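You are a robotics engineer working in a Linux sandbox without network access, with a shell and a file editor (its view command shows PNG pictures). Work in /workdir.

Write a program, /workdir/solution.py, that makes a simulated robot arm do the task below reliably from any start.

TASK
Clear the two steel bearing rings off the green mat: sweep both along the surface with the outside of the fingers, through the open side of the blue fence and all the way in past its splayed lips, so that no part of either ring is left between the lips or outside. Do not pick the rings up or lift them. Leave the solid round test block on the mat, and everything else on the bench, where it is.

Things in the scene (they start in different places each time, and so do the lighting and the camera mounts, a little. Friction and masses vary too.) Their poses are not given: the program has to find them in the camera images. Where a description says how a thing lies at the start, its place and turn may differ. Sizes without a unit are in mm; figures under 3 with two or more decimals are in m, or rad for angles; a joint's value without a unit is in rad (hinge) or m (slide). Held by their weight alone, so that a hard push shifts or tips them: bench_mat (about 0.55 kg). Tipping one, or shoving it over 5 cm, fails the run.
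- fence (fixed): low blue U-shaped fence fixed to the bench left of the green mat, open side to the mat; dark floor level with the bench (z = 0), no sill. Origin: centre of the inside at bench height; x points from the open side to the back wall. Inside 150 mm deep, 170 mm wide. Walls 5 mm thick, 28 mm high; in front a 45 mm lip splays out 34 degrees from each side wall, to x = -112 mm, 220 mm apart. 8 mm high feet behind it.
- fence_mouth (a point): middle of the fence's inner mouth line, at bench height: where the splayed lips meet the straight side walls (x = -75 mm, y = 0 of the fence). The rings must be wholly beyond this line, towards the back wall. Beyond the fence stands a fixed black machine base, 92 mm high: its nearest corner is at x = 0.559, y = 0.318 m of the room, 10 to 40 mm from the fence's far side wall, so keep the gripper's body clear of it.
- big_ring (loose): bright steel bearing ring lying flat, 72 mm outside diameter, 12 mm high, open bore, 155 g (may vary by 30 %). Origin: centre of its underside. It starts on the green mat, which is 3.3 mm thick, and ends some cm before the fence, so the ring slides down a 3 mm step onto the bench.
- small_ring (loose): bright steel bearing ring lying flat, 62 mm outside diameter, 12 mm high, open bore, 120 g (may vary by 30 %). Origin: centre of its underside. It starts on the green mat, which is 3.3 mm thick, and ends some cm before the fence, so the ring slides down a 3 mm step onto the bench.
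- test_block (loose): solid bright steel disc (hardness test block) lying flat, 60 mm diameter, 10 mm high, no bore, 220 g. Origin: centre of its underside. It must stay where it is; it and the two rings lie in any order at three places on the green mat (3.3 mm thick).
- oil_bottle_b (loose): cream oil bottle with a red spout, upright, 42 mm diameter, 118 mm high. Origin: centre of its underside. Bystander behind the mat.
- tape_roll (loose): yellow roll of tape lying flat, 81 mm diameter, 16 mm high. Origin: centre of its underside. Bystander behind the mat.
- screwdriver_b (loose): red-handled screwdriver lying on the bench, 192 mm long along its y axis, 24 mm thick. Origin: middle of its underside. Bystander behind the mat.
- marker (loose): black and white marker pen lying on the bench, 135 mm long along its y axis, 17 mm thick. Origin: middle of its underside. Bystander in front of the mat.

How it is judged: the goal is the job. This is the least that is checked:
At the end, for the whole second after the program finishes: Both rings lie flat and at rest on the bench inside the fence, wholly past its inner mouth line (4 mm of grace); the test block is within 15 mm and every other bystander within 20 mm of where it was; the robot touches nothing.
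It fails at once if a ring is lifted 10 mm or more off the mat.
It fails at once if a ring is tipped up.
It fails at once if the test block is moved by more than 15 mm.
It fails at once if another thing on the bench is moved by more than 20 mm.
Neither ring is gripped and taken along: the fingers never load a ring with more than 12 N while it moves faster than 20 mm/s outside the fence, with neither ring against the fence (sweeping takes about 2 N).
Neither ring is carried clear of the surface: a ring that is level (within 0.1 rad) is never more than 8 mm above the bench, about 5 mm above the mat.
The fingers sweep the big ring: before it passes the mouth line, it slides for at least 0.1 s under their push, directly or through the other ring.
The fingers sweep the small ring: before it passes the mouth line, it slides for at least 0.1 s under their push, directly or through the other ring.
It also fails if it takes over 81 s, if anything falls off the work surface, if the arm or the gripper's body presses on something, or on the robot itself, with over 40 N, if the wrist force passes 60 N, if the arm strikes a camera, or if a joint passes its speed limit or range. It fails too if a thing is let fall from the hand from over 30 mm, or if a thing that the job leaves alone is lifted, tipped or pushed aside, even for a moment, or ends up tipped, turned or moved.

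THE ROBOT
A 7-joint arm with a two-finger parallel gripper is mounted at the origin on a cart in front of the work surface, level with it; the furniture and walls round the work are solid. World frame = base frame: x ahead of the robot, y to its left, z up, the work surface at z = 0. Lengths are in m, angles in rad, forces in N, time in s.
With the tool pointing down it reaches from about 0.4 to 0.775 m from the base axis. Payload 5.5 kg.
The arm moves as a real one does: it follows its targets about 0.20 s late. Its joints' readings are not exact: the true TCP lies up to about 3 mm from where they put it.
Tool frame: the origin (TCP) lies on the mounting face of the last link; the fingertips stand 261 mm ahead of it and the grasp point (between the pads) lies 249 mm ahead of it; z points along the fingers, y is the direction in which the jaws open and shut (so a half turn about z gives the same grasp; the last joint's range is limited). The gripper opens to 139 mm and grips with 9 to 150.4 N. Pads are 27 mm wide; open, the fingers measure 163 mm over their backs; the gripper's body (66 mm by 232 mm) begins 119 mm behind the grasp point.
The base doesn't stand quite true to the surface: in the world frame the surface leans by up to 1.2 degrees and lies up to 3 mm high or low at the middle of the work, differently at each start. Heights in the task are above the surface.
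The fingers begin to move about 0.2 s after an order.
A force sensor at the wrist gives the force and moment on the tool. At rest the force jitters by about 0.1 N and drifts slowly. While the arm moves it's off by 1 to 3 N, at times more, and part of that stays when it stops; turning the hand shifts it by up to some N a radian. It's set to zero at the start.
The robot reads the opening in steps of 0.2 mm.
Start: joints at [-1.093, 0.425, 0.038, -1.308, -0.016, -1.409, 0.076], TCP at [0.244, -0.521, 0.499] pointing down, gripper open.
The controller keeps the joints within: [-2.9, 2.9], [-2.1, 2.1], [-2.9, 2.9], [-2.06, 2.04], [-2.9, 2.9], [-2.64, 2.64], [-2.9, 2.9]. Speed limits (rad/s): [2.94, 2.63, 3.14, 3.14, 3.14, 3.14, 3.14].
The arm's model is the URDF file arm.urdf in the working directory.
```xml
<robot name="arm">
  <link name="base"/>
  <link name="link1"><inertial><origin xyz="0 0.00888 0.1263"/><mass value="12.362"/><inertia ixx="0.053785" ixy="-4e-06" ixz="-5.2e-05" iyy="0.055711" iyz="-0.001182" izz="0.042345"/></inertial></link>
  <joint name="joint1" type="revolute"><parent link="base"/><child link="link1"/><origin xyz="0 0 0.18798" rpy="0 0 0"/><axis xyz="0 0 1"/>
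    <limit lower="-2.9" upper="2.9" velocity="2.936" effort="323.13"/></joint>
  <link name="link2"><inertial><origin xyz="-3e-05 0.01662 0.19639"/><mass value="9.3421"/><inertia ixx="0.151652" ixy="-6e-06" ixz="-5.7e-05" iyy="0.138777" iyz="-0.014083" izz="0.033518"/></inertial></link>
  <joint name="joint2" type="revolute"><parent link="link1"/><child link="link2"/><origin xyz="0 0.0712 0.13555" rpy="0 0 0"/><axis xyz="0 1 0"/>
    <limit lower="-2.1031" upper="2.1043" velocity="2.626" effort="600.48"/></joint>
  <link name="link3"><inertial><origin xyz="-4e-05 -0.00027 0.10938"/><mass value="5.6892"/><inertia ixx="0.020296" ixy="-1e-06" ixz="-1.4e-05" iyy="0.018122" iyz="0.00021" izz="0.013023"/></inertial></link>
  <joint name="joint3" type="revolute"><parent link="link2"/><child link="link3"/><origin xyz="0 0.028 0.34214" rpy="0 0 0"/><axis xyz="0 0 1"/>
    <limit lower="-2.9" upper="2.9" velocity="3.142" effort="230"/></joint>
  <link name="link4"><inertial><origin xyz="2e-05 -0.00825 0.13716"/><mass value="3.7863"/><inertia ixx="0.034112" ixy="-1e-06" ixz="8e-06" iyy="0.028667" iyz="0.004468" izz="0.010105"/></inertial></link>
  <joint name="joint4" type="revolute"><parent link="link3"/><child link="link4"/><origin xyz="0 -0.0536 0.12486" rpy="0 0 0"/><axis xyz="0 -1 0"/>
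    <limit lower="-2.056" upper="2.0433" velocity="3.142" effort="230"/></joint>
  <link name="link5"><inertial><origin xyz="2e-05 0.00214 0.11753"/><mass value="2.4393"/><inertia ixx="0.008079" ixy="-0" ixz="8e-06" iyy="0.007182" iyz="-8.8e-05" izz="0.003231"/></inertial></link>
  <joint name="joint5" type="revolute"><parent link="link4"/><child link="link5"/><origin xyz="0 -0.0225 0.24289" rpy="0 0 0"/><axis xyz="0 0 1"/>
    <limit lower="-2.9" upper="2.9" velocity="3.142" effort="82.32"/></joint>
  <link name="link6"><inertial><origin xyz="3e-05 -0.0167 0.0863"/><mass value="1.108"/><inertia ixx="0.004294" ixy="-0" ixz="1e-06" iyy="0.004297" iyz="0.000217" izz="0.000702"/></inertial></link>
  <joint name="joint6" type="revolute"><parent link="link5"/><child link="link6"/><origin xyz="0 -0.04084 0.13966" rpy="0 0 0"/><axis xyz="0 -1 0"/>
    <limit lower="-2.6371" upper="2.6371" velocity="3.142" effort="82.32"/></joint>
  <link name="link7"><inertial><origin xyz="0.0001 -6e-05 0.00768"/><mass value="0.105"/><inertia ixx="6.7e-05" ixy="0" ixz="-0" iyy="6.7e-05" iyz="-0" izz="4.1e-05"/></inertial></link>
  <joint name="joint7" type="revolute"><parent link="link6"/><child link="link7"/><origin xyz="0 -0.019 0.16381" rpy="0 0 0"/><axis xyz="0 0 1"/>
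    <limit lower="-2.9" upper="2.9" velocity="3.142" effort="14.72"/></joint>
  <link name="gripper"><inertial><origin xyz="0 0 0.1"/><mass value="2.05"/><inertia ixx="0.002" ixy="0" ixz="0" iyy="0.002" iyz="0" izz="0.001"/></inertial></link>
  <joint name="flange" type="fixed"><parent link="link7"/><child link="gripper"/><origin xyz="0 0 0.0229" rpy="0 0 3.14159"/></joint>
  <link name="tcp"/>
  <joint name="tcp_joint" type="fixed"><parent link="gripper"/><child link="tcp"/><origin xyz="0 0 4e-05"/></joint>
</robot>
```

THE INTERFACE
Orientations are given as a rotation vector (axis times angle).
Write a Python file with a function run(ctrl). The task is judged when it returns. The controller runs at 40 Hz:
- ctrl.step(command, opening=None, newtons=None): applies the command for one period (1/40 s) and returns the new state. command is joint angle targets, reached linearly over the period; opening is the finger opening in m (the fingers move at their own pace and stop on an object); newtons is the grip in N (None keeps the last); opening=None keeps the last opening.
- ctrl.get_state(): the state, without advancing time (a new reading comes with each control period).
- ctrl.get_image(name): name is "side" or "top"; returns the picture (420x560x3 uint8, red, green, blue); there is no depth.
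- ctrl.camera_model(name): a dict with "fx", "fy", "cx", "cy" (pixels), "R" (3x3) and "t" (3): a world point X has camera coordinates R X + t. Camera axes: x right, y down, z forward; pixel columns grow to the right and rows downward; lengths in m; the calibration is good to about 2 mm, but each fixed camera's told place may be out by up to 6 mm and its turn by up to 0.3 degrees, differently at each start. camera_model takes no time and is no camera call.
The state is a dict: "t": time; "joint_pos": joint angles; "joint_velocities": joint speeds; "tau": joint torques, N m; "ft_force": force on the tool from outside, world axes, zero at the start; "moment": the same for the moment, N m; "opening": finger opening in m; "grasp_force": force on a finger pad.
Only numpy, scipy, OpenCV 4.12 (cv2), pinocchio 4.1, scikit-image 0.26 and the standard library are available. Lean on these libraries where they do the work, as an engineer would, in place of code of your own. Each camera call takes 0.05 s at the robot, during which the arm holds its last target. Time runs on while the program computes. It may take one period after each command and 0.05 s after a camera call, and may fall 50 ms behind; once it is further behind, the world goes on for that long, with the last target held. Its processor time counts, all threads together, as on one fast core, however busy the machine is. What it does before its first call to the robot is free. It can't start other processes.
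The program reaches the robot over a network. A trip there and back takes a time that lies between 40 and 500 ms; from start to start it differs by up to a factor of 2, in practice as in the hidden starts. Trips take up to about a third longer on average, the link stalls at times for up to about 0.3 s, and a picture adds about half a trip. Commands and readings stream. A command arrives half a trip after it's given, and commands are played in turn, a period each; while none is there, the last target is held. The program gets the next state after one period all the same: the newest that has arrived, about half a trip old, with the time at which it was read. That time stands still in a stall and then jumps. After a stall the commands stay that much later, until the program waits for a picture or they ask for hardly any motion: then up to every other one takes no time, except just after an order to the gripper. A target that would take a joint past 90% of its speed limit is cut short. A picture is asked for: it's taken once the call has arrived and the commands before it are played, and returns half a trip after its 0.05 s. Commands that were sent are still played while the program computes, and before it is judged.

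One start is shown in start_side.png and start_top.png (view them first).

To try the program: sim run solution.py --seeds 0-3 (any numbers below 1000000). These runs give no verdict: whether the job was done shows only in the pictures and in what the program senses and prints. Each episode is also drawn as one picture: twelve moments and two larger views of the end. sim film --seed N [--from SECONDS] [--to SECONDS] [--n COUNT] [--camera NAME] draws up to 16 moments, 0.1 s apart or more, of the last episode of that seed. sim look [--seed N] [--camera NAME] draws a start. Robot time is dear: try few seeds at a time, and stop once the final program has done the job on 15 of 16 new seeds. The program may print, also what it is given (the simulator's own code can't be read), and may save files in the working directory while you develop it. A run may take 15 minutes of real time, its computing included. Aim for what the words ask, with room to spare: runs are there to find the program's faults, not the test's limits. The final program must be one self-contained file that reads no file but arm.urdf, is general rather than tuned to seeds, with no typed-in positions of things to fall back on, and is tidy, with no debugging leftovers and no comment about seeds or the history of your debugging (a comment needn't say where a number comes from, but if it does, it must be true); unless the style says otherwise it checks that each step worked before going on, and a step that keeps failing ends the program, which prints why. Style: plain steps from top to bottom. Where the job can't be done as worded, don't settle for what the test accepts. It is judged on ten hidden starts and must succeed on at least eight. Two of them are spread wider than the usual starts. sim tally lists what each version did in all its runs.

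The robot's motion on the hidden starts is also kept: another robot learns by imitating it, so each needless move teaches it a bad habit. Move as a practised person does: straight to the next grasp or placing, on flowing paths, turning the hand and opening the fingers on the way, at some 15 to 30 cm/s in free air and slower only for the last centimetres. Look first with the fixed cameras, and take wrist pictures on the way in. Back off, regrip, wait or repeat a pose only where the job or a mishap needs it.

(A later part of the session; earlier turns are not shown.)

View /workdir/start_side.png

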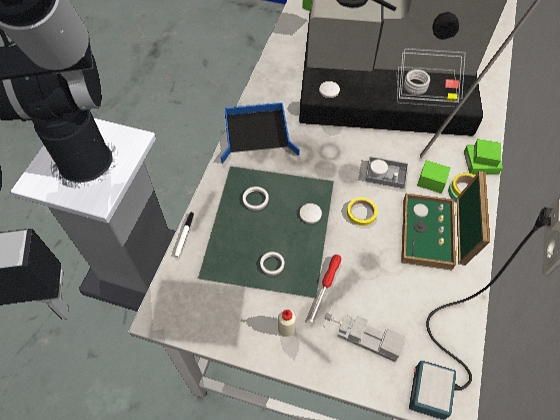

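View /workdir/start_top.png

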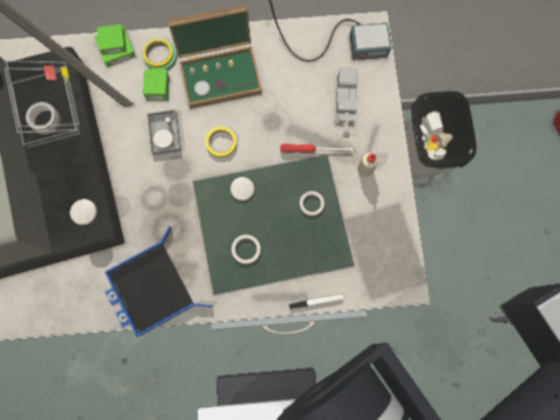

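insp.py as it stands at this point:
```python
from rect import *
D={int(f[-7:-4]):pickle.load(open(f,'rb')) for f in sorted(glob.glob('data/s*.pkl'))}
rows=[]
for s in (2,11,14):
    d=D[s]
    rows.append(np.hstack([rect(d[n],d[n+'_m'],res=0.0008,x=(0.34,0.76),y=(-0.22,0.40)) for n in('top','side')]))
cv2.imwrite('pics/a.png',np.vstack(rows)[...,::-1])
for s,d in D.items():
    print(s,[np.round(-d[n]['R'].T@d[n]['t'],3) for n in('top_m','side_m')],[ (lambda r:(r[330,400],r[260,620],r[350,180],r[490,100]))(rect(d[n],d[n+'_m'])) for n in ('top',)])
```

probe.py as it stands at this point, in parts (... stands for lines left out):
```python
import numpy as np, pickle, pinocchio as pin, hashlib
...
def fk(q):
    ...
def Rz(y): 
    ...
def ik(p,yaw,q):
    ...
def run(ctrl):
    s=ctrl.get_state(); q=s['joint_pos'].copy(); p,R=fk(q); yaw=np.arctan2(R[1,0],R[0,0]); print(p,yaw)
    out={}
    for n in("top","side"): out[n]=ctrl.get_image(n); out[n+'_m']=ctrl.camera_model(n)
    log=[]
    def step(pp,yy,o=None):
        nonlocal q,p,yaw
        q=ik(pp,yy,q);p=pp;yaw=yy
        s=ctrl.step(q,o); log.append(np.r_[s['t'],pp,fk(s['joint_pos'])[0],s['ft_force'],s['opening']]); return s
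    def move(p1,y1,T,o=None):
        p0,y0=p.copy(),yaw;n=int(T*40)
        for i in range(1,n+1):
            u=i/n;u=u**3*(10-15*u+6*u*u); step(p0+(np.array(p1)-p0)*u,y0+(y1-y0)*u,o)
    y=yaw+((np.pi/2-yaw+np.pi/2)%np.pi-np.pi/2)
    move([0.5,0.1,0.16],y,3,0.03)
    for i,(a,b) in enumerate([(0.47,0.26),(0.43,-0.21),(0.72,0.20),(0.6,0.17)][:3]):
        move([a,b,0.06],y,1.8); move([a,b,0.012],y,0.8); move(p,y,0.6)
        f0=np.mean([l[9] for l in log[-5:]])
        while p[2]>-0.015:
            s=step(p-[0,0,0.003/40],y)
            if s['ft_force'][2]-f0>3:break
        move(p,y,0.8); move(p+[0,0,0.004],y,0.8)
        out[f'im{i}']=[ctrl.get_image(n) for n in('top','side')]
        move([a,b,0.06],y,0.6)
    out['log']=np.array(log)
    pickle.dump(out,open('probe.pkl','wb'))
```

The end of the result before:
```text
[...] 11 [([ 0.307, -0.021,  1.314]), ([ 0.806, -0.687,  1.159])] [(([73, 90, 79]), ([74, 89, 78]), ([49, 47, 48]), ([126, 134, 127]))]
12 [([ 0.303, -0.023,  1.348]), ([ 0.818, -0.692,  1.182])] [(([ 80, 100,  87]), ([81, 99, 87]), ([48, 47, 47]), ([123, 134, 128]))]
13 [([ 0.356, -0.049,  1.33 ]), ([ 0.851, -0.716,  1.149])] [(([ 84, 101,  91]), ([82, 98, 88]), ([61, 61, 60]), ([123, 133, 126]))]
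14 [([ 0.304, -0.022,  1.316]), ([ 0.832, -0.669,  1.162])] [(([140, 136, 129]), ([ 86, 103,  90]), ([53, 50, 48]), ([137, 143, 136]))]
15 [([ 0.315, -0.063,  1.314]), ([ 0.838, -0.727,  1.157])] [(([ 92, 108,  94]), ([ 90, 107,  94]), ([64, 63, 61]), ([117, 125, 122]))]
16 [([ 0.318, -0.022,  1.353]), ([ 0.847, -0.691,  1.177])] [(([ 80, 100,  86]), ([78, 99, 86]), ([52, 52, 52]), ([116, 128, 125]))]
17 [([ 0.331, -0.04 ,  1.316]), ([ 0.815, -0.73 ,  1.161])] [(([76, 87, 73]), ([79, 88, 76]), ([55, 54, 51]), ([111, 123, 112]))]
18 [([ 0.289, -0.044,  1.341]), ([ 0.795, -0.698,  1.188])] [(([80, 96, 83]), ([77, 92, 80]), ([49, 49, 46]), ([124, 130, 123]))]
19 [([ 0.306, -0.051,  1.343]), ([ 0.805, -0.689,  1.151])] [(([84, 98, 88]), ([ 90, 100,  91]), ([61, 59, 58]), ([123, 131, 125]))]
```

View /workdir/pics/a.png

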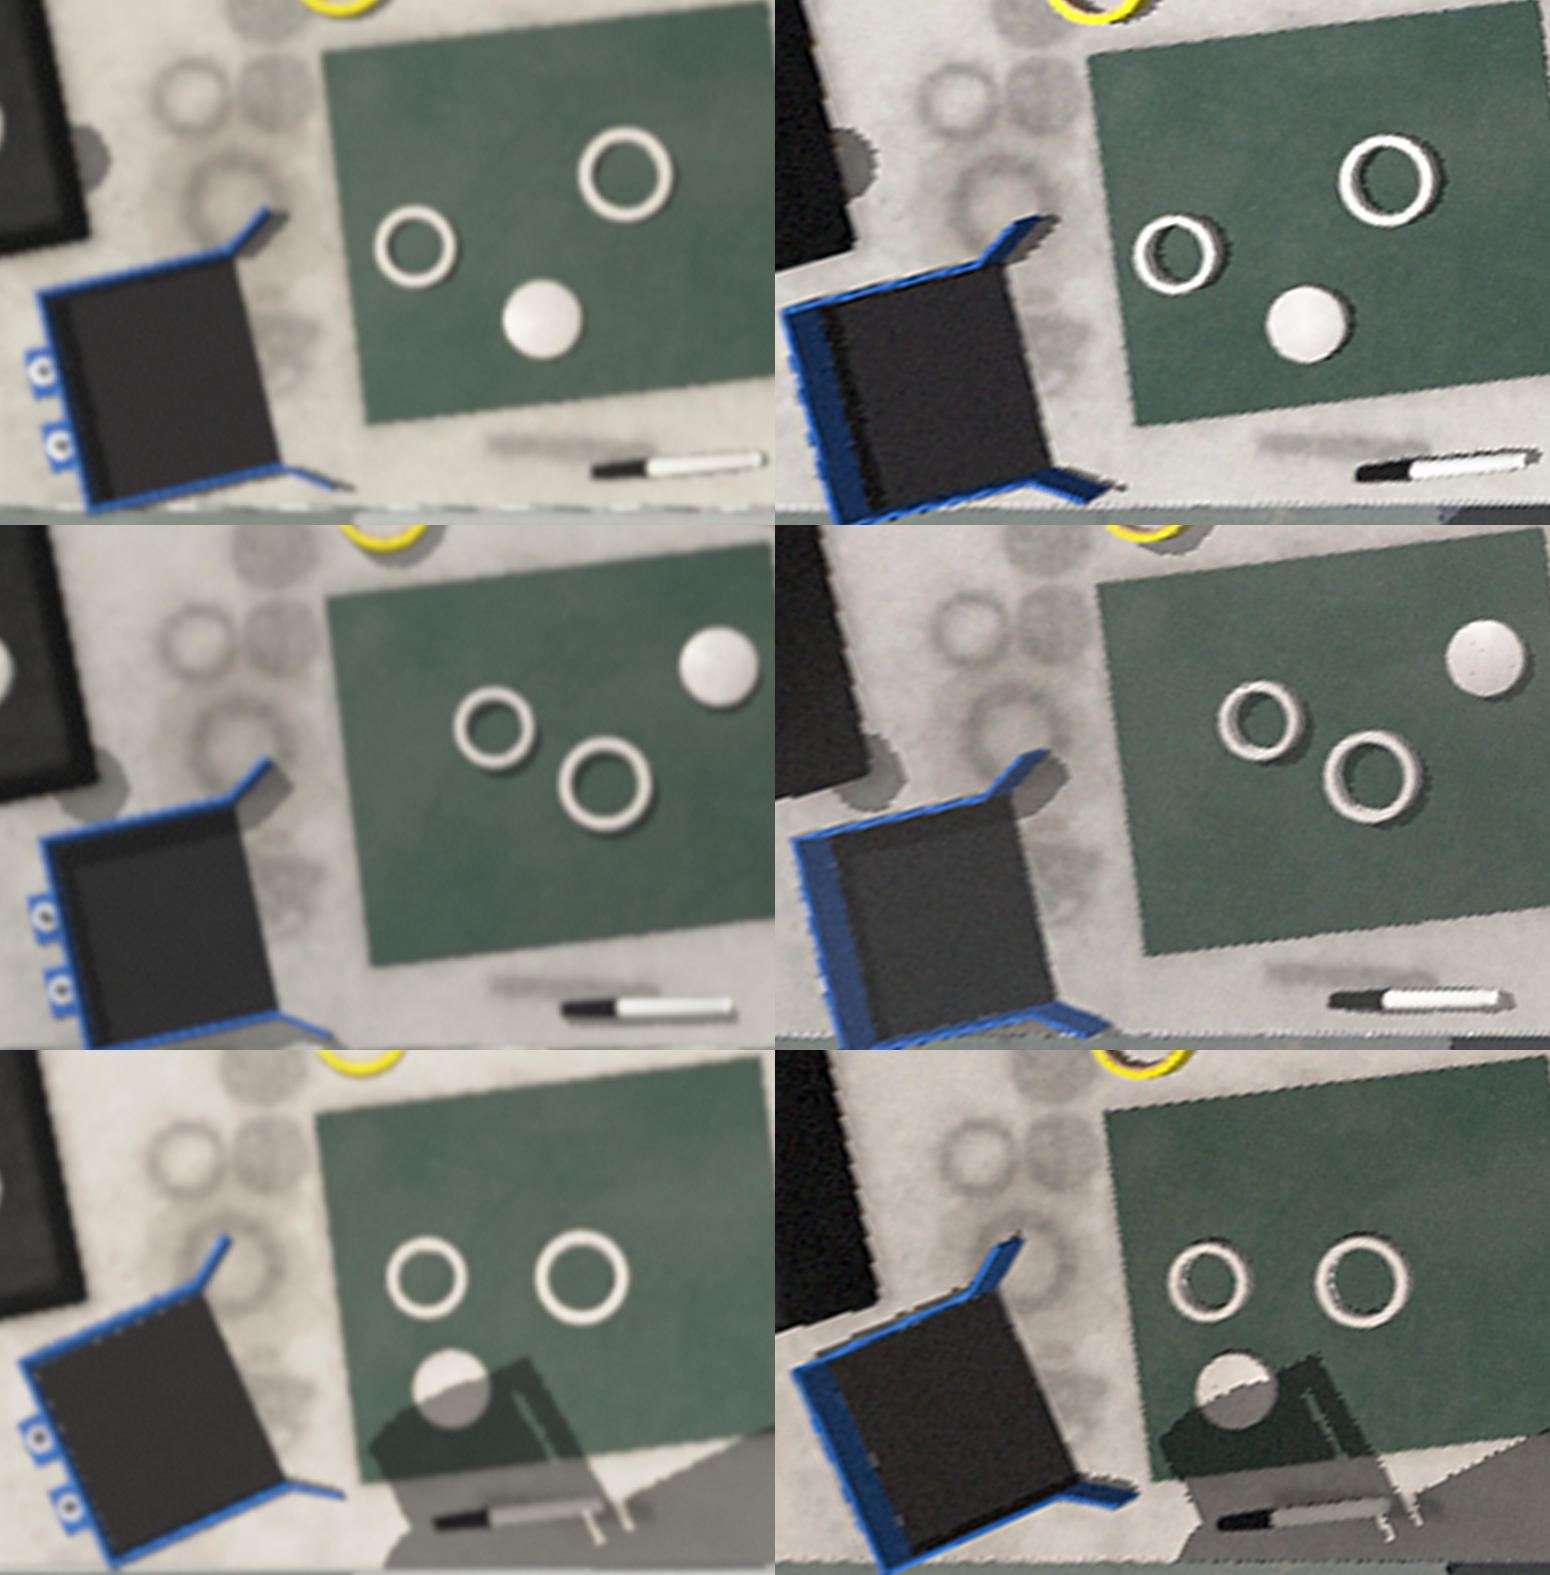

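```bash
cd /workdir; cat > p_head.py <<'E'
"""Sweep the two bearing rings off the mat and into the fence.

The fingers stand a little apart and point down. Their outer edges make a shallow notch that
keeps a ring centred while it is pushed; the ring never comes between the pads.
"""
import heapq

import cv2
import numpy as np
import pinocchio as pin
from scipy.ndimage import gaussian_filter1d, map_coordinates
from scipy.optimize import least_squares, minimize
from scipy.spatial.transform import Rotation

cv2.setNumThreads(1)

# Sizes of things (m).
MAT_THICKNESS = 0.0033
RINGS = ("big ring", "small ring")
BLOCK = "test block"
RADIUS = {"big ring": 0.036, "small ring": 0.031, BLOCK: 0.030}
HEIGHT = {"big ring": 0.012, "small ring": 0.012, BLOCK: 0.010}
RIM_WIDTH = 0.009
FENCE_HALF_DEPTH, FENCE_HALF_WIDTH, FENCE_HEIGHT = 0.075, 0.085, 0.028
FENCE_OUTLINE = np.array([[-0.1135, 0.112], [-0.076, 0.0875], [0.0775, 0.0875],
                          [0.0775, -0.0875], [-0.076, -0.0875], [-0.1135, -0.112]])

# The part of the bench that is searched, as a grid of (x, y) points.
CELL = 0.002
GRID = np.stack(np.meshgrid(np.arange(0.30, 0.90, CELL), np.arange(-0.42, 0.48, CELL),
                            indexing="ij"), -1)
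WORK_MIDDLE = np.array([0.55, 0.05])


class Failure(Exception):
    """A step that did not work and ends the program."""


def unit(angle):
    return np.stack([np.cos(angle), np.sin(angle)], -1)


def turn(angle):
    return np.array([[np.cos(angle), -np.sin(angle)], [np.sin(angle), np.cos(angle)]])


def wrap(angle):
    return (angle + np.pi) % (2 * np.pi) - np.pi


def to_world(pose, points):
    return points @ turn(pose[2]).T + pose[:2]


def to_local(pose, points):
    return (points - pose[:2]) @ turn(pose[2])


def along(corners, spacing):
    """Evenly spaced points on a polyline."""
    length = np.r_[0, np.cumsum(np.linalg.norm(np.diff(corners, axis=0), axis=1))]
    s = np.linspace(0, length[-1], int(length[-1] / spacing) + 2)
    return np.column_stack([np.interp(s, length, column) for column in corners.T])


def surface_z(plane, xy):
    """Height of the bench; a plane is (height at the middle, slope along x, slope along y)."""
    return plane[0] + (xy - WORK_MIDDLE) @ plane[1:]


def above(plane, xy, height):
    return np.concatenate([xy, (surface_z(plane, xy) + height)[..., None]], -1)

E
cat > p_see.py <<'E'

# ---------------------------------------------------------------- seeing

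class Camera:
    def __init__(self, model):
        self.focal = np.array([model["fx"], model["fy"]])
        self.centre = np.array([model["cx"], model["cy"]])
        self.R = np.array(model["R"])
        self.place = -self.R.T @ np.array(model["t"])

    def project(self, points, offset=np.zeros(6)):
        """Pixels of world points, with the mount shifted and turned by the offset."""
        R = self.R @ Rotation.from_rotvec(offset[3:]).as_matrix()
        local = (points - self.place - offset[:3]) @ R.T
        return self.focal * local[..., :2] / local[..., 2:] + self.centre

    def correct(self, offset):
        self.R = self.R @ Rotation.from_rotvec(offset[3:]).as_matrix()
        self.place = self.place + offset[:3]

    def sample(self, image, points):
        """Image values at a two-dimensional array of world points."""
        pixels = self.project(points).astype(np.float32)
        return cv2.remap(image.astype(np.float32), pixels, None, cv2.INTER_LINEAR)


def grid_xy(index):
    return GRID[0, 0] + CELL * np.asarray(index, float)


def largest_blob(mask):
    count, labels, stats, _ = cv2.connectedComponentsWithStats(mask.astype(np.uint8))
    if count < 2:
        return np.zeros_like(mask, bool)
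    return labels == 1 + np.argmax(stats[1:, cv2.CC_STAT_AREA])


def edge_offsets(camera, grey, points, normals, reach):
    """How far along each normal the strongest dark-to-bright edge lies, and its strength."""
    steps = np.arange(-reach, reach, 0.0005)
    rays = points[:, None] + steps[:, None] * np.pad(normals, ((0, 0), (0, 1)))[:, None]
    slope = gaussian_filter1d(camera.sample(grey, rays), 3, axis=1, order=1, mode="nearest")
    peak = slope.max(axis=1, keepdims=True)
    weight = np.maximum(slope - 0.5 * peak, 1e-6)
    return weight @ steps / weight.sum(axis=1), peak[:, 0]


def find_mat(camera, image, plane):
    """Corners of the mat's top face, anticlockwise from the one nearest the robot's right."""
    view = cv2.GaussianBlur(camera.sample(image, above(plane, GRID, MAT_THICKNESS)), (0, 0), 1.5)
    colour = np.log(view + 1)
    brightness = colour.mean(axis=2)
    green = colour[..., 1] - 0.5 * (colour[..., 0] + colour[..., 2])
    green -= np.median(green[brightness > np.percentile(brightness, 70)])
    blob = largest_blob(cv2.morphologyEx((green > 0.075).astype(np.uint8), cv2.MORPH_OPEN,
                                         np.ones((7, 7))))
    if blob.sum() * CELL ** 2 < 0.05:
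        raise Failure("the green mat is not in view")
    corners = grid_xy(cv2.boxPoints(cv2.minAreaRect(np.argwhere(blob).astype(np.float32))))
    spokes = corners - corners.mean(axis=0)
    corners = corners[np.argsort(np.arctan2(spokes[:, 1], spokes[:, 0]))]

    grey = image.mean(axis=2)
    for reach in (0.016, 0.008):
        lines = []
        for a, b in zip(corners, np.roll(corners, -1, axis=0)):
            xy = np.linspace(a, b, 160)[6:-6]
            normal = (b - a)[::-1] * [1, -1] / np.linalg.norm(b - a)
            faces_camera = normal @ (camera.place[:2] - xy.mean(axis=0)) > 0
            points = above(plane, xy, 0.0 if faces_camera else MAT_THICKNESS)
            offsets, _ = edge_offsets(camera, grey, points, np.tile(normal, (len(xy), 1)), reach)
            edge = 1000 * (xy + offsets[:, None] * normal)
            vx, vy, x, y = cv2.fitLine(edge.astype(np.float32), cv2.DIST_HUBER, 0, 0.01, 1e-4)[:, 0]
            lines.append([vy, -vx, (vx * y - vy * x) / 1000])
        crossings = np.cross(np.roll(lines, 1, axis=0), lines)
        corners = crossings[:, :2] / crossings[:, 2:]
    return corners


def likeness(camera, image, plane, name, base):
    """How well the named part, lying at the base height, matches at each grid point."""
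    view = camera.sample(image[..., ::2].min(axis=2), above(plane, GRID, base + HEIGHT[name]))
    half = int(round((RADIUS[name] + 0.005) / CELL))
    radius = CELL * np.hypot(*np.mgrid[-half:half + 1, -half:half + 1])
    shape = np.clip((RADIUS[name] - radius) / 0.004 + 0.5, 0, 1)
    if name in RINGS:
        shape *= np.clip((radius - RADIUS[name] + RIM_WIDTH) / 0.004 + 0.5, 0, 1)
    disc = (radius <= half * CELL).astype(np.float32)
    shape = disc * (shape - shape[disc > 0].mean())
    view = np.log(view + 10) - 4.5

    def filtered(values, kernel):
        return cv2.filter2D(values, -1, kernel.astype(np.float32))

    spread = filtered(view ** 2, disc) - filtered(view, disc) ** 2 / disc.sum()
    return filtered(view, shape) / np.linalg.norm(shape) / np.sqrt(spread + 0.01 * disc.sum())


def best_match(score, allowed):
    score = np.where(allowed, score, -1)
    index = np.unravel_index(np.argmax(score), score.shape)
    return grid_xy(index), score[index]


def refine_centre(camera, image, plane, name, xy, base):
    """Fit the rims of the part's top face that stand out against what lies behind them."""
    grey = image.mean(axis=2)
    spokes = unit(np.linspace(0, 2 * np.pi, 90, endpoint=False))
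    away = spokes @ (xy - camera.place[:2]) > 0
    if name in RINGS:
        radii = np.where(away, RADIUS[name], RADIUS[name] - RIM_WIDTH)
    else:
        spokes, away = spokes[away], away[away]
        radii = np.full(len(spokes), RADIUS[name])
    inward = np.where(away, -1, 1)[:, None] * spokes
    for _ in range(2):
        points = above(plane, xy + radii[:, None] * spokes, base + HEIGHT[name])
        offsets, _ = edge_offsets(camera, grey, points, inward, 0.006)
        xy = xy + least_squares(lambda shift: inward @ shift - offsets, np.zeros(2),
                                loss="soft_l1", f_scale=0.001).x
    return xy


def inside(polygon, xy, margin=0.0):
    """Whether points lie in an anticlockwise convex polygon grown by the margin."""
    edges = np.roll(polygon, -1, axis=0) - polygon
    normals = edges[:, ::-1] * [1, -1] / np.linalg.norm(edges, axis=1, keepdims=True)
    return (xy @ normals.T - (polygon * normals).sum(axis=1)).max(axis=-1) < margin


def find_parts(camera, image, plane, mat):
    """Centres of the two rings and the block on the mat, the clearest match first."""
    scores = {name: likeness(camera, image, plane, name, MAT_THICKNESS) for name in RADIUS}
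    allowed = inside(mat, GRID)
    parts = {}
    while scores:
        matches = {name: best_match(score, allowed) for name, score in scores.items()}
        name = max(matches, key=lambda n: matches[n][1])
        xy, quality = matches[name]
        if quality < 0.4:
            raise Failure(f"the {name} is not to be seen on the mat")
        parts[name] = refine_centre(camera, image, plane, name, xy, MAT_THICKNESS)
        allowed = allowed & (np.linalg.norm(GRID - xy, axis=-1) > 0.05)
        del scores[name]
    return parts


def align_views(cameras, pixels, heights, guess):
    """Fit the bench plane, both mounts' errors and the marks to where each camera saw the marks."""
    spread = np.r_[0.002, 0.012, 0.012, np.tile([0.003] * 3 + [0.0025] * 3, len(cameras))]

    def unpack(x):
        known = x[:len(spread)] * spread
        return known[:3], known[3:].reshape(-1, 6), guess + 0.001 * x[len(spread):].reshape(-1, 2)

    def errors(x):
        plane, offsets, marks = unpack(x)
        points = above(plane, marks, heights)
        misses = [(camera.project(points, offset) - seen).ravel() / 0.15
                  for camera, offset, seen in zip(cameras, offsets, pixels)]
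        return np.concatenate([x[:len(spread)], *misses])

    fit = least_squares(errors, np.zeros(len(spread) + guess.size), loss="soft_l1", f_scale=2.0)
    if np.abs(fit.fun[len(spread):]).max() > 12:
        raise Failure("the two cameras disagree about the mat and the parts on it")
    return unpack(fit.x)


def find_fence(cameras, images, plane):
    """Pose (x, y, turn) that lays the fence's walls over the blue in the pictures."""
    blues = [np.clip((image[..., 2] - image[..., 0].astype(float)) / (image[..., 2] + 40.0) - 0.15,
                     0, 0.3) / 0.3 for image in images]
    blob = largest_blob(cv2.dilate(
        cameras[0].sample(blues[0], above(plane, GRID, FENCE_HEIGHT / 2)), np.ones((5, 5))) > 0.3)
    if blob.sum() < 300:
        raise Failure("the blue fence is not in view")
    walls = along(FENCE_OUTLINE, 0.006)
    levels = np.linspace(0.003, FENCE_HEIGHT - 0.002, 4)

    def mismatch(pose, maps):
        xy = to_world(pose, walls)
        points = np.concatenate([above(plane, xy, level) for level in levels])
        return -np.mean([map_coordinates(blue, camera.project(points).T[::-1], order=1)
                         for camera, blue in zip(cameras, maps)])

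    def blurred(sigma):
        return [cv2.GaussianBlur(blue, (0, 0), sigma) for blue in blues]

    middle, maps = GRID[blob].mean(axis=0), blurred(4)
    pose = min((np.r_[middle - turn(angle) @ walls.mean(axis=0), angle]
                for angle in np.linspace(-np.pi, np.pi, 36, endpoint=False)),
               key=lambda pose: mismatch(pose, maps))
    for maps, size in ((maps, 0.01), (blurred(1), 0.003)):
        simplex = pose + np.vstack([np.zeros(3), np.diag([size, size, 8 * size])])
        pose = minimize(mismatch, pose, args=(maps,), method="Nelder-Mead",
                        options={"initial_simplex": simplex, "xatol": 3e-4, "fatol": 1e-3}).x
    if mismatch(pose, blues) > -0.45:
        raise Failure("the blue shape in view does not match the fence")
    return pose

E
cat > t_see.py <<'E'
import pickle,glob,time,sys
exec(open('p_head.py').read()+open('p_see.py').read())
np.set_printoptions(precision=2,suppress=True,linewidth=170)
def survey(d):
    cams=[Camera(d[n+'_m']) for n in('top','side')];ims=[d['top'],d['side']]
    level=np.zeros(3); heights=MAT_THICKNESS+np.r_[np.zeros(4),[HEIGHT[n] for n in RADIUS]]
    pix=[];mk=[]
    for c,im in zip(cams,ims):
        mat=find_mat(c,im,level);parts=find_parts(c,im,level,mat)
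        marks=np.vstack([mat,[parts[n] for n in RADIUS]]);mk.append(marks);pix.append(c.project(above(level,marks,heights)))
    plane,off,marks=align_views(cams,pix,heights,mk[0])
    for c,o in zip(cams,off):c.correct(o)
    res=np.array([c.project(above(plane,marks,heights))-p for c,p in zip(cams,pix)])
    return cams,ims,plane,off,marks,res,find_fence(cams,ims,plane)
if __name__=='__main__':
  T=[];RR=[];S={}
  for f in sorted(glob.glob('data/s*.pkl')):
    d=pickle.load(open(f,'rb'));t=time.process_time()
    cams,ims,plane,off,marks,res,fence=survey(d);RR.append(res);S[int(f[-7:-4])]=(plane,marks,fence)
    print(f[-7:-4],f"{time.process_time()-t:.2f}",plane*1000,np.linalg.norm(marks[:4]-np.roll(marks[:4],1,0),axis=1)*1000,marks[:4].mean(0)*1000,f"{np.abs(res).max():.2f}",fence*[1000,1000,57.3])
    v=cams[0].sample(ims[0],above(plane,GRID,0.02)).astype('uint8').copy();px=lambda p:((p-GRID[0,0])/CELL*16)[...,::-1].astype(np.int32)
    cv2.polylines(v,[px(marks[:4])],True,(255,0,0),1,16,4);cv2.polylines(v,[px(to_world(fence,FENCE_OUTLINE))],False,(255,255,0),1,16,4)
    for n,m,c in zip(RADIUS,marks[4:],[(255,0,0),(0,0,255),(255,0,255)]):cv2.circle(v,tuple(px(m).tolist()),int(RADIUS[n]/CELL*16),c,1,16,4)
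    T.append(v[::-1,::-1][50:,20:400])
  print(np.mean(RR,0).reshape(2,-1));print(np.std(RR,0).reshape(2,-1))
  pickle.dump(S,open('scenes.pkl','wb'))
  cv2.imwrite('pics/a.png',np.vstack([np.hstack(T[i:i+4]) for i in range(0,20,4)])[...,::-1])
E
OMP_NUM_THREADS=1 python t_see.py
```

View /workdir/pics/a.png

```text
000 1.41 [ 0.37 -2.    8.89] [360.11 300.2  360.03 300.78] [585.84 -52.82] 0.18 [458.88 266.15 102.05]
001 1.22 [ -0.74 -21.25  -1.79] [359.26 300.01 359.87 300.32] [584.93 -52.61] 0.12 [455.14 284.13 114.83]
002 1.23 [ 0.12  5.7  10.66] [360.2  299.74 360.52 300.57] [590.95 -51.69] 0.10 [453.6  268.15 103.44]
003 1.24 [-0.25 16.12 -2.97] [358.52 298.96 358.72 299.21] [586.16 -58.67] 0.18 [445.85 257.82 109.98]
004 1.31 [ -0.27 -12.92  -3.22] [359.76 300.27 359.88 300.06] [583.18 -55.53] 0.16 [463.32 270.02 103.14]
005 1.20 [ 0.07 -0.61 14.09] [359.1  299.36 359.22 299.82] [585.9  -56.43] 0.13 [462.98 276.25 105.9 ]
006 1.21 [  0.14 -14.08  -3.38] [360.59 300.63 360.96 301.11] [588.07 -52.76] 0.12 [457.67 269.33 107.19]
007 1.19 [ 0.27  7.13 11.74] [359.47 300.25 360.32 300.72] [584.97 -54.09] 0.16 [455.86 281.69 105.32]
008 1.22 [ -0.29 -10.93  -5.53] [359.68 300.33 360.17 300.53] [585.48 -59.5 ] 0.14 [451.2  279.19 112.74]
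009 1.24 [  0.3  -12.9   -5.05] [358.93 299.36 358.82 299.54] [587.81 -51.95] 0.14 [466.48 266.32 112.55]
010 1.25 [  0.46 -15.69   6.67] [359.8  300.18 360.06 300.65] [585.34 -50.18] 0.16 [465.48 267.06 104.12]
011 1.30 [-0.48  7.2  -6.7 ] [358.98 300.43 359.89 300.44] [583.42 -56.66] 0.17 [443.18 267.45 102.59]
012 1.29 [  0.04   9.46 -10.69] [358.77 299.73 359.18 299.89] [584.13 -52.24] 0.15 [447.62 284.05 104.54]
013 1.31 [  0.26 -13.32   2.87] [360.21 300.83 360.81 301.12] [585.58 -53.66] 0.12 [463.84 282.05 105.59]
014 1.33 [ -0.69   6.51 -11.84] [359.65 299.74 359.79 299.91] [584.46 -53.1 ] 0.11 [460.53 267.69 114.01]
015 1.28 [-0.2   0.09  9.93] [359.04 299.25 359.32 299.95] [583.5  -52.62] 0.12 [457.5  281.16 102.61]
016 1.29 [ -0.14  -2.94 -12.24] [360.04 300.49 360.46 300.42] [585.45 -58.59] 0.10 [455.58 264.65 106.85]
017 1.28 [-0.61  2.63 10.07] [359.87 300.35 360.4  300.78] [581.21 -56.14] 0.15 [458.21 260.66 107.09]
018 1.68 [ 0.15 12.76  1.26] [359.23 299.4  359.4  299.94] [586.21 -51.03] 0.13 [453.01 278.69 103.3 ]
019 1.49 [-0.46  8.86  6.67] [359.05 299.47 359.64 299.98] [589.15 -52.22] 0.12 [455.41 283.84 103.07]
[[ 0.01 -0.01 -0.06 -0.08 -0.03 -0.07 -0.02  0.01  0.03  0.08  0.09 -0.01 -0.02  0.07]
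 [-0.01 -0.01 -0.08  0.03 -0.07  0.01 -0.    0.04  0.09 -0.01  0.02 -0.11  0.06  0.04]]
[[0.04 0.03 0.03 0.04 0.03 0.03 0.02 0.03 0.02 0.03 0.03 0.05 0.04 0.06]
 [0.03 0.03 0.04 0.02 0.03 0.04 0.03 0.03 0.04 0.02 0.06 0.03 0.06 0.06]]
```

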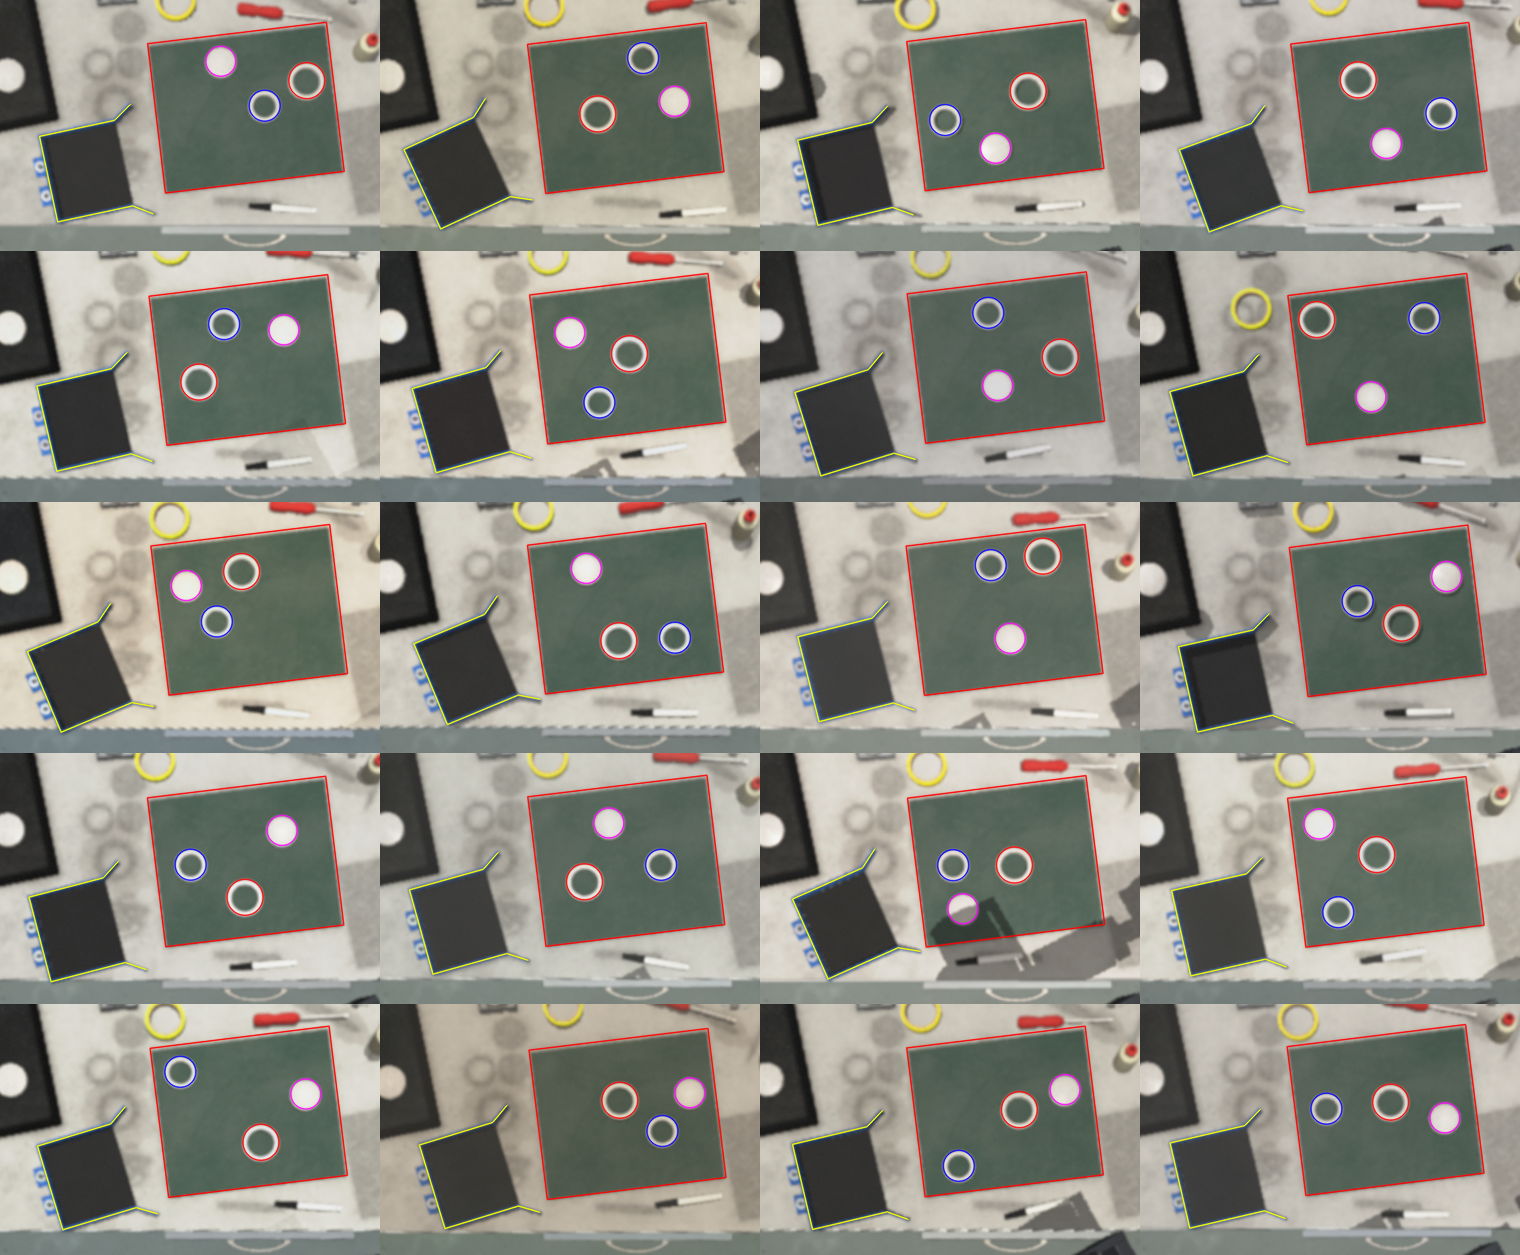

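```bash
cd /workdir; python - <<'E'
src=open('probe.py').read()
head=src[:src.index("    move([0.5,0.1,0.16]")]
body='''
    cams,ims,plane,off,marks,res,fence=survey(out)
    mat=marks[:4];c=mat.mean(0);spots=[]
    ok=inside(mat,GRID,-0.03)&np.all([np.linalg.norm(GRID-m,axis=-1)>0.085 for m in marks[4:]],0)&(np.linalg.norm(GRID,axis=-1)<0.76)&(np.linalg.norm(GRID,axis=-1)>0.46)
    for k in (0,1,2): spots.append((best_match(-np.linalg.norm(GRID-mat[k],axis=-1),ok)[0],MAT_THICKNESS))
    spots.append((fence[:2],0))
    move([0.5,-0.2,0.14],y,2,0.03);rows=[]
    for xy,h in spots:
        z=surface_z(plane,xy)+h
        move([*xy,0.06],y,1.2); move([*xy,z+0.012],y,0.8); move(p,y,0.8)
        f0=np.mean([l[9] for l in log[-5:]]);s=step(p,y);t0=s['t']
        while p[2]>z-0.012:
            zm=fk(s['joint_pos'])[0][2]
            s=step(np.r_[xy,min(p[2],max(p[2]-0.006/40,zm-0.001))],y)
            if s['ft_force'][2]-f0>3:break
        zc=fk(s['joint_pos'])[0][2];rows.append([*xy,zc-h]);T=s['t']-t0
        move([*xy,0.06],y,0.8)
        print(np.round(xy,3),f"pred {1000*(z-h):.1f} touch {1000*(zc-h):.1f} diff {1000*(zc-z):.1f} T {T:.1f} peak {max(l[9] for l in log[-40:]):.0f}")
    rows=np.array(rows);print(np.round(plane*1000,1),np.round(1000*np.linalg.lstsq(np.c_[np.ones(4),rows[:,:2]-WORK_MIDDLE],rows[:,2],rcond=None)[0],1))
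    out['rows']=rows;pickle.dump(out,open('data/gt_'+hashlib.md5(out['top'].tobytes()).hexdigest()[:6]+'.pkl','wb'))
'''
t=open('t_see.py').read();sv=t[t.index('def survey'):t.index('if __name__')]
open('probe2.py','w').write(open('p_head.py').read()+open('p_see.py').read()+sv+head+body)
E
sim run probe2.py --seeds 1-5
```

```text
seed 1: ran (31.17 s, 0.75 s of it while the program computed)
  peaks (forces smoothed over 0.04 s; joint_speed as a share of its limit): {'wrist_N': 18.05, 'joint_speed': 0.38}
  printed:
    [ 0.24369321 -0.52041987  0.23812033] -1.1329666020167226
    [ 0.484 -0.214] pred 1.1 touch 3.4 diff 2.3 T 3.4 peak 15
    [ 0.722 -0.186] pred -4.0 touch 0.3 diff 4.3 T 2.8 peak 9
    [0.686 0.11 ] pred -3.7 touch 0.4 diff 4.1 T 2.8 peak 11
    [0.455 0.284] pred 0.9 touch 3.8 diff 3.0 T 3.3 peak 18
    [ -0.7 -21.2  -1.8] [  2.5 -14.2  -0.4]
seed 2: ran (32.98 s, 0.76 s of it while the program computed)
  peaks (forces smoothed over 0.04 s; joint_speed as a share of its limit): {'wrist_N': 18.58, 'joint_speed': 0.38}
  printed:
    [ 0.24370652 -0.52036411  0.23777063] -1.1329243125588038
    [ 0.492 -0.214] pred -3.0 touch -1.9 diff 1.1 T 3.7 peak 17
    [ 0.728 -0.186] pred -1.4 touch 0.2 diff 1.5 T 3.6 peak 8
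    [0.692 0.11 ] pred 1.6 touch 3.9 diff 2.3 T 3.3 peak 10
    [0.454 0.268] pred 1.9 touch 5.0 diff 3.1 T 3.1 peak 18
    [ 0.1  5.7 10.7] [ 2.3  6.1 14.4]
seed 3: ran (36.71 s, 0.8 s of it while the program computed)
  peaks (forces smoothed over 0.04 s; joint_speed as a share of its limit): {'wrist_N': 18.2, 'joint_speed': 0.38}
  printed:
    [ 0.24374065 -0.52040327  0.23811932] -1.1329377499800048
    [ 0.486 -0.22 ] pred -0.5 touch -3.7 diff -3.3 T 5.2 peak 17
    [ 0.722 -0.192] pred 3.2 touch 1.9 diff -1.3 T 4.8 peak 9
    [0.686 0.102] pred 1.8 touch 2.6 diff 0.9 T 3.8 peak 11
    [0.446 0.258] pred -2.5 touch -1.5 diff 1.0 T 3.8 peak 17
    [-0.2 16.1 -3. ] [-0.6 22.3  6.1]
seed 4: ran (28.29 s, 0.81 s of it while the program computed)
  peaks (forces smoothed over 0.04 s; joint_speed as a share of its limit): {'wrist_N': 20.19, 'joint_speed': 0.38}
  printed:
    [ 0.24367895 -0.52037586  0.23777181] -1.132948808461122
    [ 0.482 -0.218] pred 1.5 touch 6.3 diff 4.9 T 2.5 peak 20
    [ 0.72 -0.19] pred -1.7 touch 4.3 diff 6.0 T 2.1 peak 10
    [0.684 0.106] pred -2.2 touch 3.5 diff 5.6 T 2.2 peak 10
    [0.463 0.27 ] pred 0.1 touch 5.3 diff 5.1 T 2.4 peak 12
    [ -0.3 -12.9  -3.2] [ 5.  -9.2 -2.9]
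seed 5: ran (35.74 s, 0.76 s of it while the program computed)
  peaks (forces smoothed over 0.04 s; joint_speed as a share of its limit): {'wrist_N': 18.4, 'joint_speed': 0.38}
  printed:
    [ 0.24385311 -0.52064054  0.23801858] -1.1329313399545344
    [ 0.486 -0.218] pred -3.7 touch -2.4 diff 1.2 T 4.5 peak 18
    [ 0.722 -0.19 ] pred -3.4 touch -1.2 diff 2.2 T 4.0 peak 10
    [ 0.698 -0.002] pred -0.8 touch 1.8 diff 2.6 T 4.0 peak 11
    [0.463 0.276] pred 3.3 touch 6.4 diff 3.1 T 3.8 peak 18
    [ 0.1 -0.6 14.1] [ 2.5  2.3 17.7]
seed 1 drawn, picture: /workdir/pics/film_26_1.png
seed 2 drawn, picture: /workdir/pics/film_26_2.png
seed 3 drawn, picture: /workdir/pics/film_26_3.png
seed 4 drawn, picture: /workdir/pics/film_26_4.png
seed 5 drawn, picture: /workdir/pics/film_26_5.png
5 run
```

```bash
cd /workdir; cat > t_tilt.py <<'E'
import pickle,glob
exec(open('p_head.py').read()+open('p_see.py').read())
np.set_printoptions(precision=1,suppress=True,linewidth=170)
G=[pickle.load(open(f,'rb')) for f in glob.glob('data/gt*.pkl')]
o=pickle.load(open('probe.pkl','rb'));o['rows']=np.array([[.47,.26,.0078],[.43,-.21,.0054],[.72,.2,.00785]]);G.append(o)
level=np.zeros(3); heights=MAT_THICKNESS+np.r_[np.zeros(4),[HEIGHT[n] for n in RADIUS]]
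for d in G:
    d['c']=[Camera(d[n+'_m']) for n in('top','side')];d['p']=[]
    for c,im in zip(d['c'],[d['top'],d['side']]):
        mat=find_mat(c,im,level);parts=find_parts(c,im,level,mat)
        d['g']=np.vstack([mat,[parts[n] for n in RADIUS]]);d['p'].append(c.project(above(level,d['g'],heights)))
    r=d['rows'];d['gt']=np.linalg.lstsq(np.c_[np.ones(len(r)),r[:,:2]-WORK_MIDDLE],r[:,2],rcond=None)[0]
def fit(d,sp,sr,px,rectw,sizew,pw,sz=0.002):
    spread=np.r_[sz,.012,.012,np.tile([sp]*3+[sr]*3,2)]
    def err(x):
        k=x[:15]*spread;m=d['g']+.001*x[15:].reshape(-1,2);P=above(k[:3],m,heights)
        w=np.r_[np.ones(4),np.ones(3)*pw][:,None]
        L=lambda i,j:np.linalg.norm(m[i]-m[j])*1000
        ex=[rectw*(L(0,1)-L(2,3)),rectw*(L(1,2)-L(0,3)),rectw*(L(0,2)-L(1,3)),sizew*(L(0,1)+L(2,3)-600)/2,sizew*(L(1,2)+L(0,3)-720)/2]
        return np.concatenate([x[:15],ex]+[((c.project(P,o)-s)*w).ravel()/px for c,o,s in zip(d['c'],k[3:].reshape(2,6),d['p'])])
    f=least_squares(err,np.zeros(29));C=np.linalg.inv(f.jac.T@f.jac)
    return f.x[:3]*spread[:3],np.sqrt(np.diag(C))[:3]*spread[:3]
for a in [(.003,.0025,.15,0,0,1),(.003,.0025,.05,0,0,1),(.003,.0025,.05,0,0,.3),(.003,.0025,.1,5,0,1),(.003,.0025,.1,5,5,1),(.003,.0025,.05,10,10,.5),(.002,.0018,.05,10,10,.5),(.003,.0025,.05,0,5,.5),(.003,.0025,.05,10,10,.5,.005)]:
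    R=[fit(d,*a) for d in G];E=np.array([d['gt']-r[0] for d,r in zip(G,R)])*1000
    print(a,'mean',E.mean(0),'sd',E.std(0,ddof=1),'post',R[0][1]*1000);print('    ',*E.T)
E
python t_tilt.py
```

```text
(0.003, 0.0025, 0.15, 0, 0, 1) mean [3.2 3.9 2.3] sd [2.4 2.4 4.3] post [2.  3.8 3.6]
     [ 3.3  5.3  2.2 -0.3  2.4  6.5] [6.6 3.7 0.3 6.4 2.8 3.4] [ 1.3  0.3  3.7  9.   3.6 -4. ]
(0.003, 0.0025, 0.05, 0, 0, 1) mean [3.3 5.4 3.4] sd [2.5 2.5 4.1] post [1.9 2.2 2.1]
     [ 3.6  5.6  2.  -0.2  2.2  6.7] [8.7 6.1 1.5 6.8 3.7 5.8] [ 3.2  3.8  3.4  8.6  5.4 -3.9]
(0.003, 0.0025, 0.05, 0, 0, 0.3) mean [3.3 4.4 4.1] sd [2.5 2.2 4.2] post [2.  2.3 2.2]
     [ 3.5  5.4  2.2 -0.3  2.6  6.6] [7.3 3.9 0.9 5.4 3.7 5.1] [ 3.5  3.6  2.9  9.9  7.2 -2.4]
(0.003, 0.0025, 0.1, 5, 0, 1) mean [3.3 4.6 2.1] sd [2.5 2.1 4.2] post [2.  2.7 2.7]
     [ 3.4  5.5  2.1 -0.3  2.4  6.6] [7.  5.  0.8 5.7 3.7 5.3] [ 1.2  2.3  2.   8.2  3.8 -4.9]
(0.003, 0.0025, 0.1, 5, 5, 1) mean [3.7 4.3 2.6] sd [1.9 2.  3.9] post [1.5 2.7 2.6]
     [3.6 5.4 1.8 1.5 3.5 6.1] [6.5 4.8 0.8 5.4 3.4 4.6] [ 2.1  2.7  2.   8.3  4.2 -3.8]
(0.003, 0.0025, 0.05, 10, 10, 0.5) mean [3.7 4.1 3.1] sd [1.9 1.7 3.9] post [1.5 2.1 2. ]
     [3.7 5.6 1.8 1.6 3.6 6.1] [5.9 4.3 1.  4.8 3.7 5. ] [ 2.7  3.8  1.4  8.6  5.3 -3.1]
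(0.002, 0.0018, 0.05, 10, 10, 0.5) mean [3.9 4.2 3. ] sd [1.7 1.9 4.1] post [1.3 1.7 1.6]
     [4.1 5.7 1.6 2.6 4.  5.7] [6.4 4.5 0.8 4.6 3.6 5. ] [ 2.6  3.5  1.2  9.   5.1 -3.4]
(0.003, 0.0025, 0.05, 0, 5, 0.5) mean [3.7 4.5 4.1] sd [1.8 2.  3.9] post [1.5 2.2 2.1]
     [3.6 5.4 1.8 1.6 3.5 6.1] [7.3 4.4 1.2 5.6 3.7 4.9] [ 3.9  3.8  3.   9.5  6.7 -2.3]
(0.003, 0.0025, 0.05, 10, 10, 0.5, 0.005) mean [4.3 4.1 3.3] sd [1.7 1.7 4.2] post [2.1 2.1 2. ]
     [4.8 6.1 1.3 3.6 4.5 5.4] [5.8 4.3 1.  4.7 3.6 5. ] [ 3.   3.9  1.3  9.1  5.6 -3.3]
```

```bash
cd /workdir; cat > t_obs.py <<'E'
from t_see import *
def find_clutter(cameras, images, plane):
    views=[]
    for camera,image,blur in zip(cameras,images,(0.8,1.4)):
        views.append(np.log(cv2.GaussianBlur(camera.sample(image,above(plane,GRID,0.0)),(0,0),blur)+20))
    d=views[0]-views[1]
    d-=cv2.medianBlur(np.clip(128+200*d,0,255).astype(np.uint8),61)/200-0.64
    return np.abs(d).max(axis=2)
T=[]
for s in (0,1,2,6,7,10,11,14,17):
    d=pickle.load(open(f'data/s{s:03d}.pkl','rb'))
    cams,ims,plane,off,marks,res,fence=survey(d)
    m=find_clutter(cams,ims,plane)
    v=cams[0].sample(ims[0],above(plane,GRID,0.0))
    v[m>0.06]=v[m>0.06]*.6+[0,0,100];v[m>0.09]=v[m>0.09]*.4+[150,0,0]
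    T.append(cv2.resize(v.astype('uint8')[::-1,::-1],None,fx=1.25,fy=1.25))
cv2.imwrite('pics/a.png',np.vstack([np.hstack(T[i:i+3]) for i in range(0,9,3)])[...,::-1])
E
python t_obs.py; python - <<'E'
import os;os.chdir('/workdir')
from probe import *
q=np.array([0,0.6,0.038,-1.5,0,-1,0])
for r in (.5,.46,.44,.43,.42,.5,.6,.7,.75,.78,.8,.82):
    q=ik(np.array([r,0,0.003]),-1.0,q);print(r,q.round(2))
E
```

View /workdir/pics/a.png

```text
0.5 [ 0.05  0.52  0.04 -1.87 -0.03 -0.76  1.1 ]
0.46 [ 0.05  0.46  0.04 -1.98 -0.03 -0.71  1.1 ]
0.44 [ 0.05  0.43  0.04 -2.03 -0.02 -0.68  1.11]
0.43 [ 0.06  0.41  0.04 -2.06 -0.02 -0.67  1.11]
0.42 [ 0.06  0.4   0.04 -2.09 -0.02 -0.66  1.11]
0.5 [ 0.05  0.52  0.04 -1.87 -0.03 -0.76  1.1 ]
0.6 [ 0.04  0.68  0.04 -1.55 -0.03 -0.91  1.08]
0.7 [ 0.03  0.86  0.04 -1.18 -0.03 -1.1   1.07]
0.75 [ 0.03  0.98  0.04 -0.95 -0.03 -1.22  1.07]
0.78 [ 0.03  1.06  0.04 -0.77 -0.03 -1.31  1.06]
0.8 [ 0.04  1.12  0.04 -0.64 -0.03 -1.38  1.06]
0.82 [ 0.04  1.21  0.04 -0.46 -0.04 -1.48  1.05]
```

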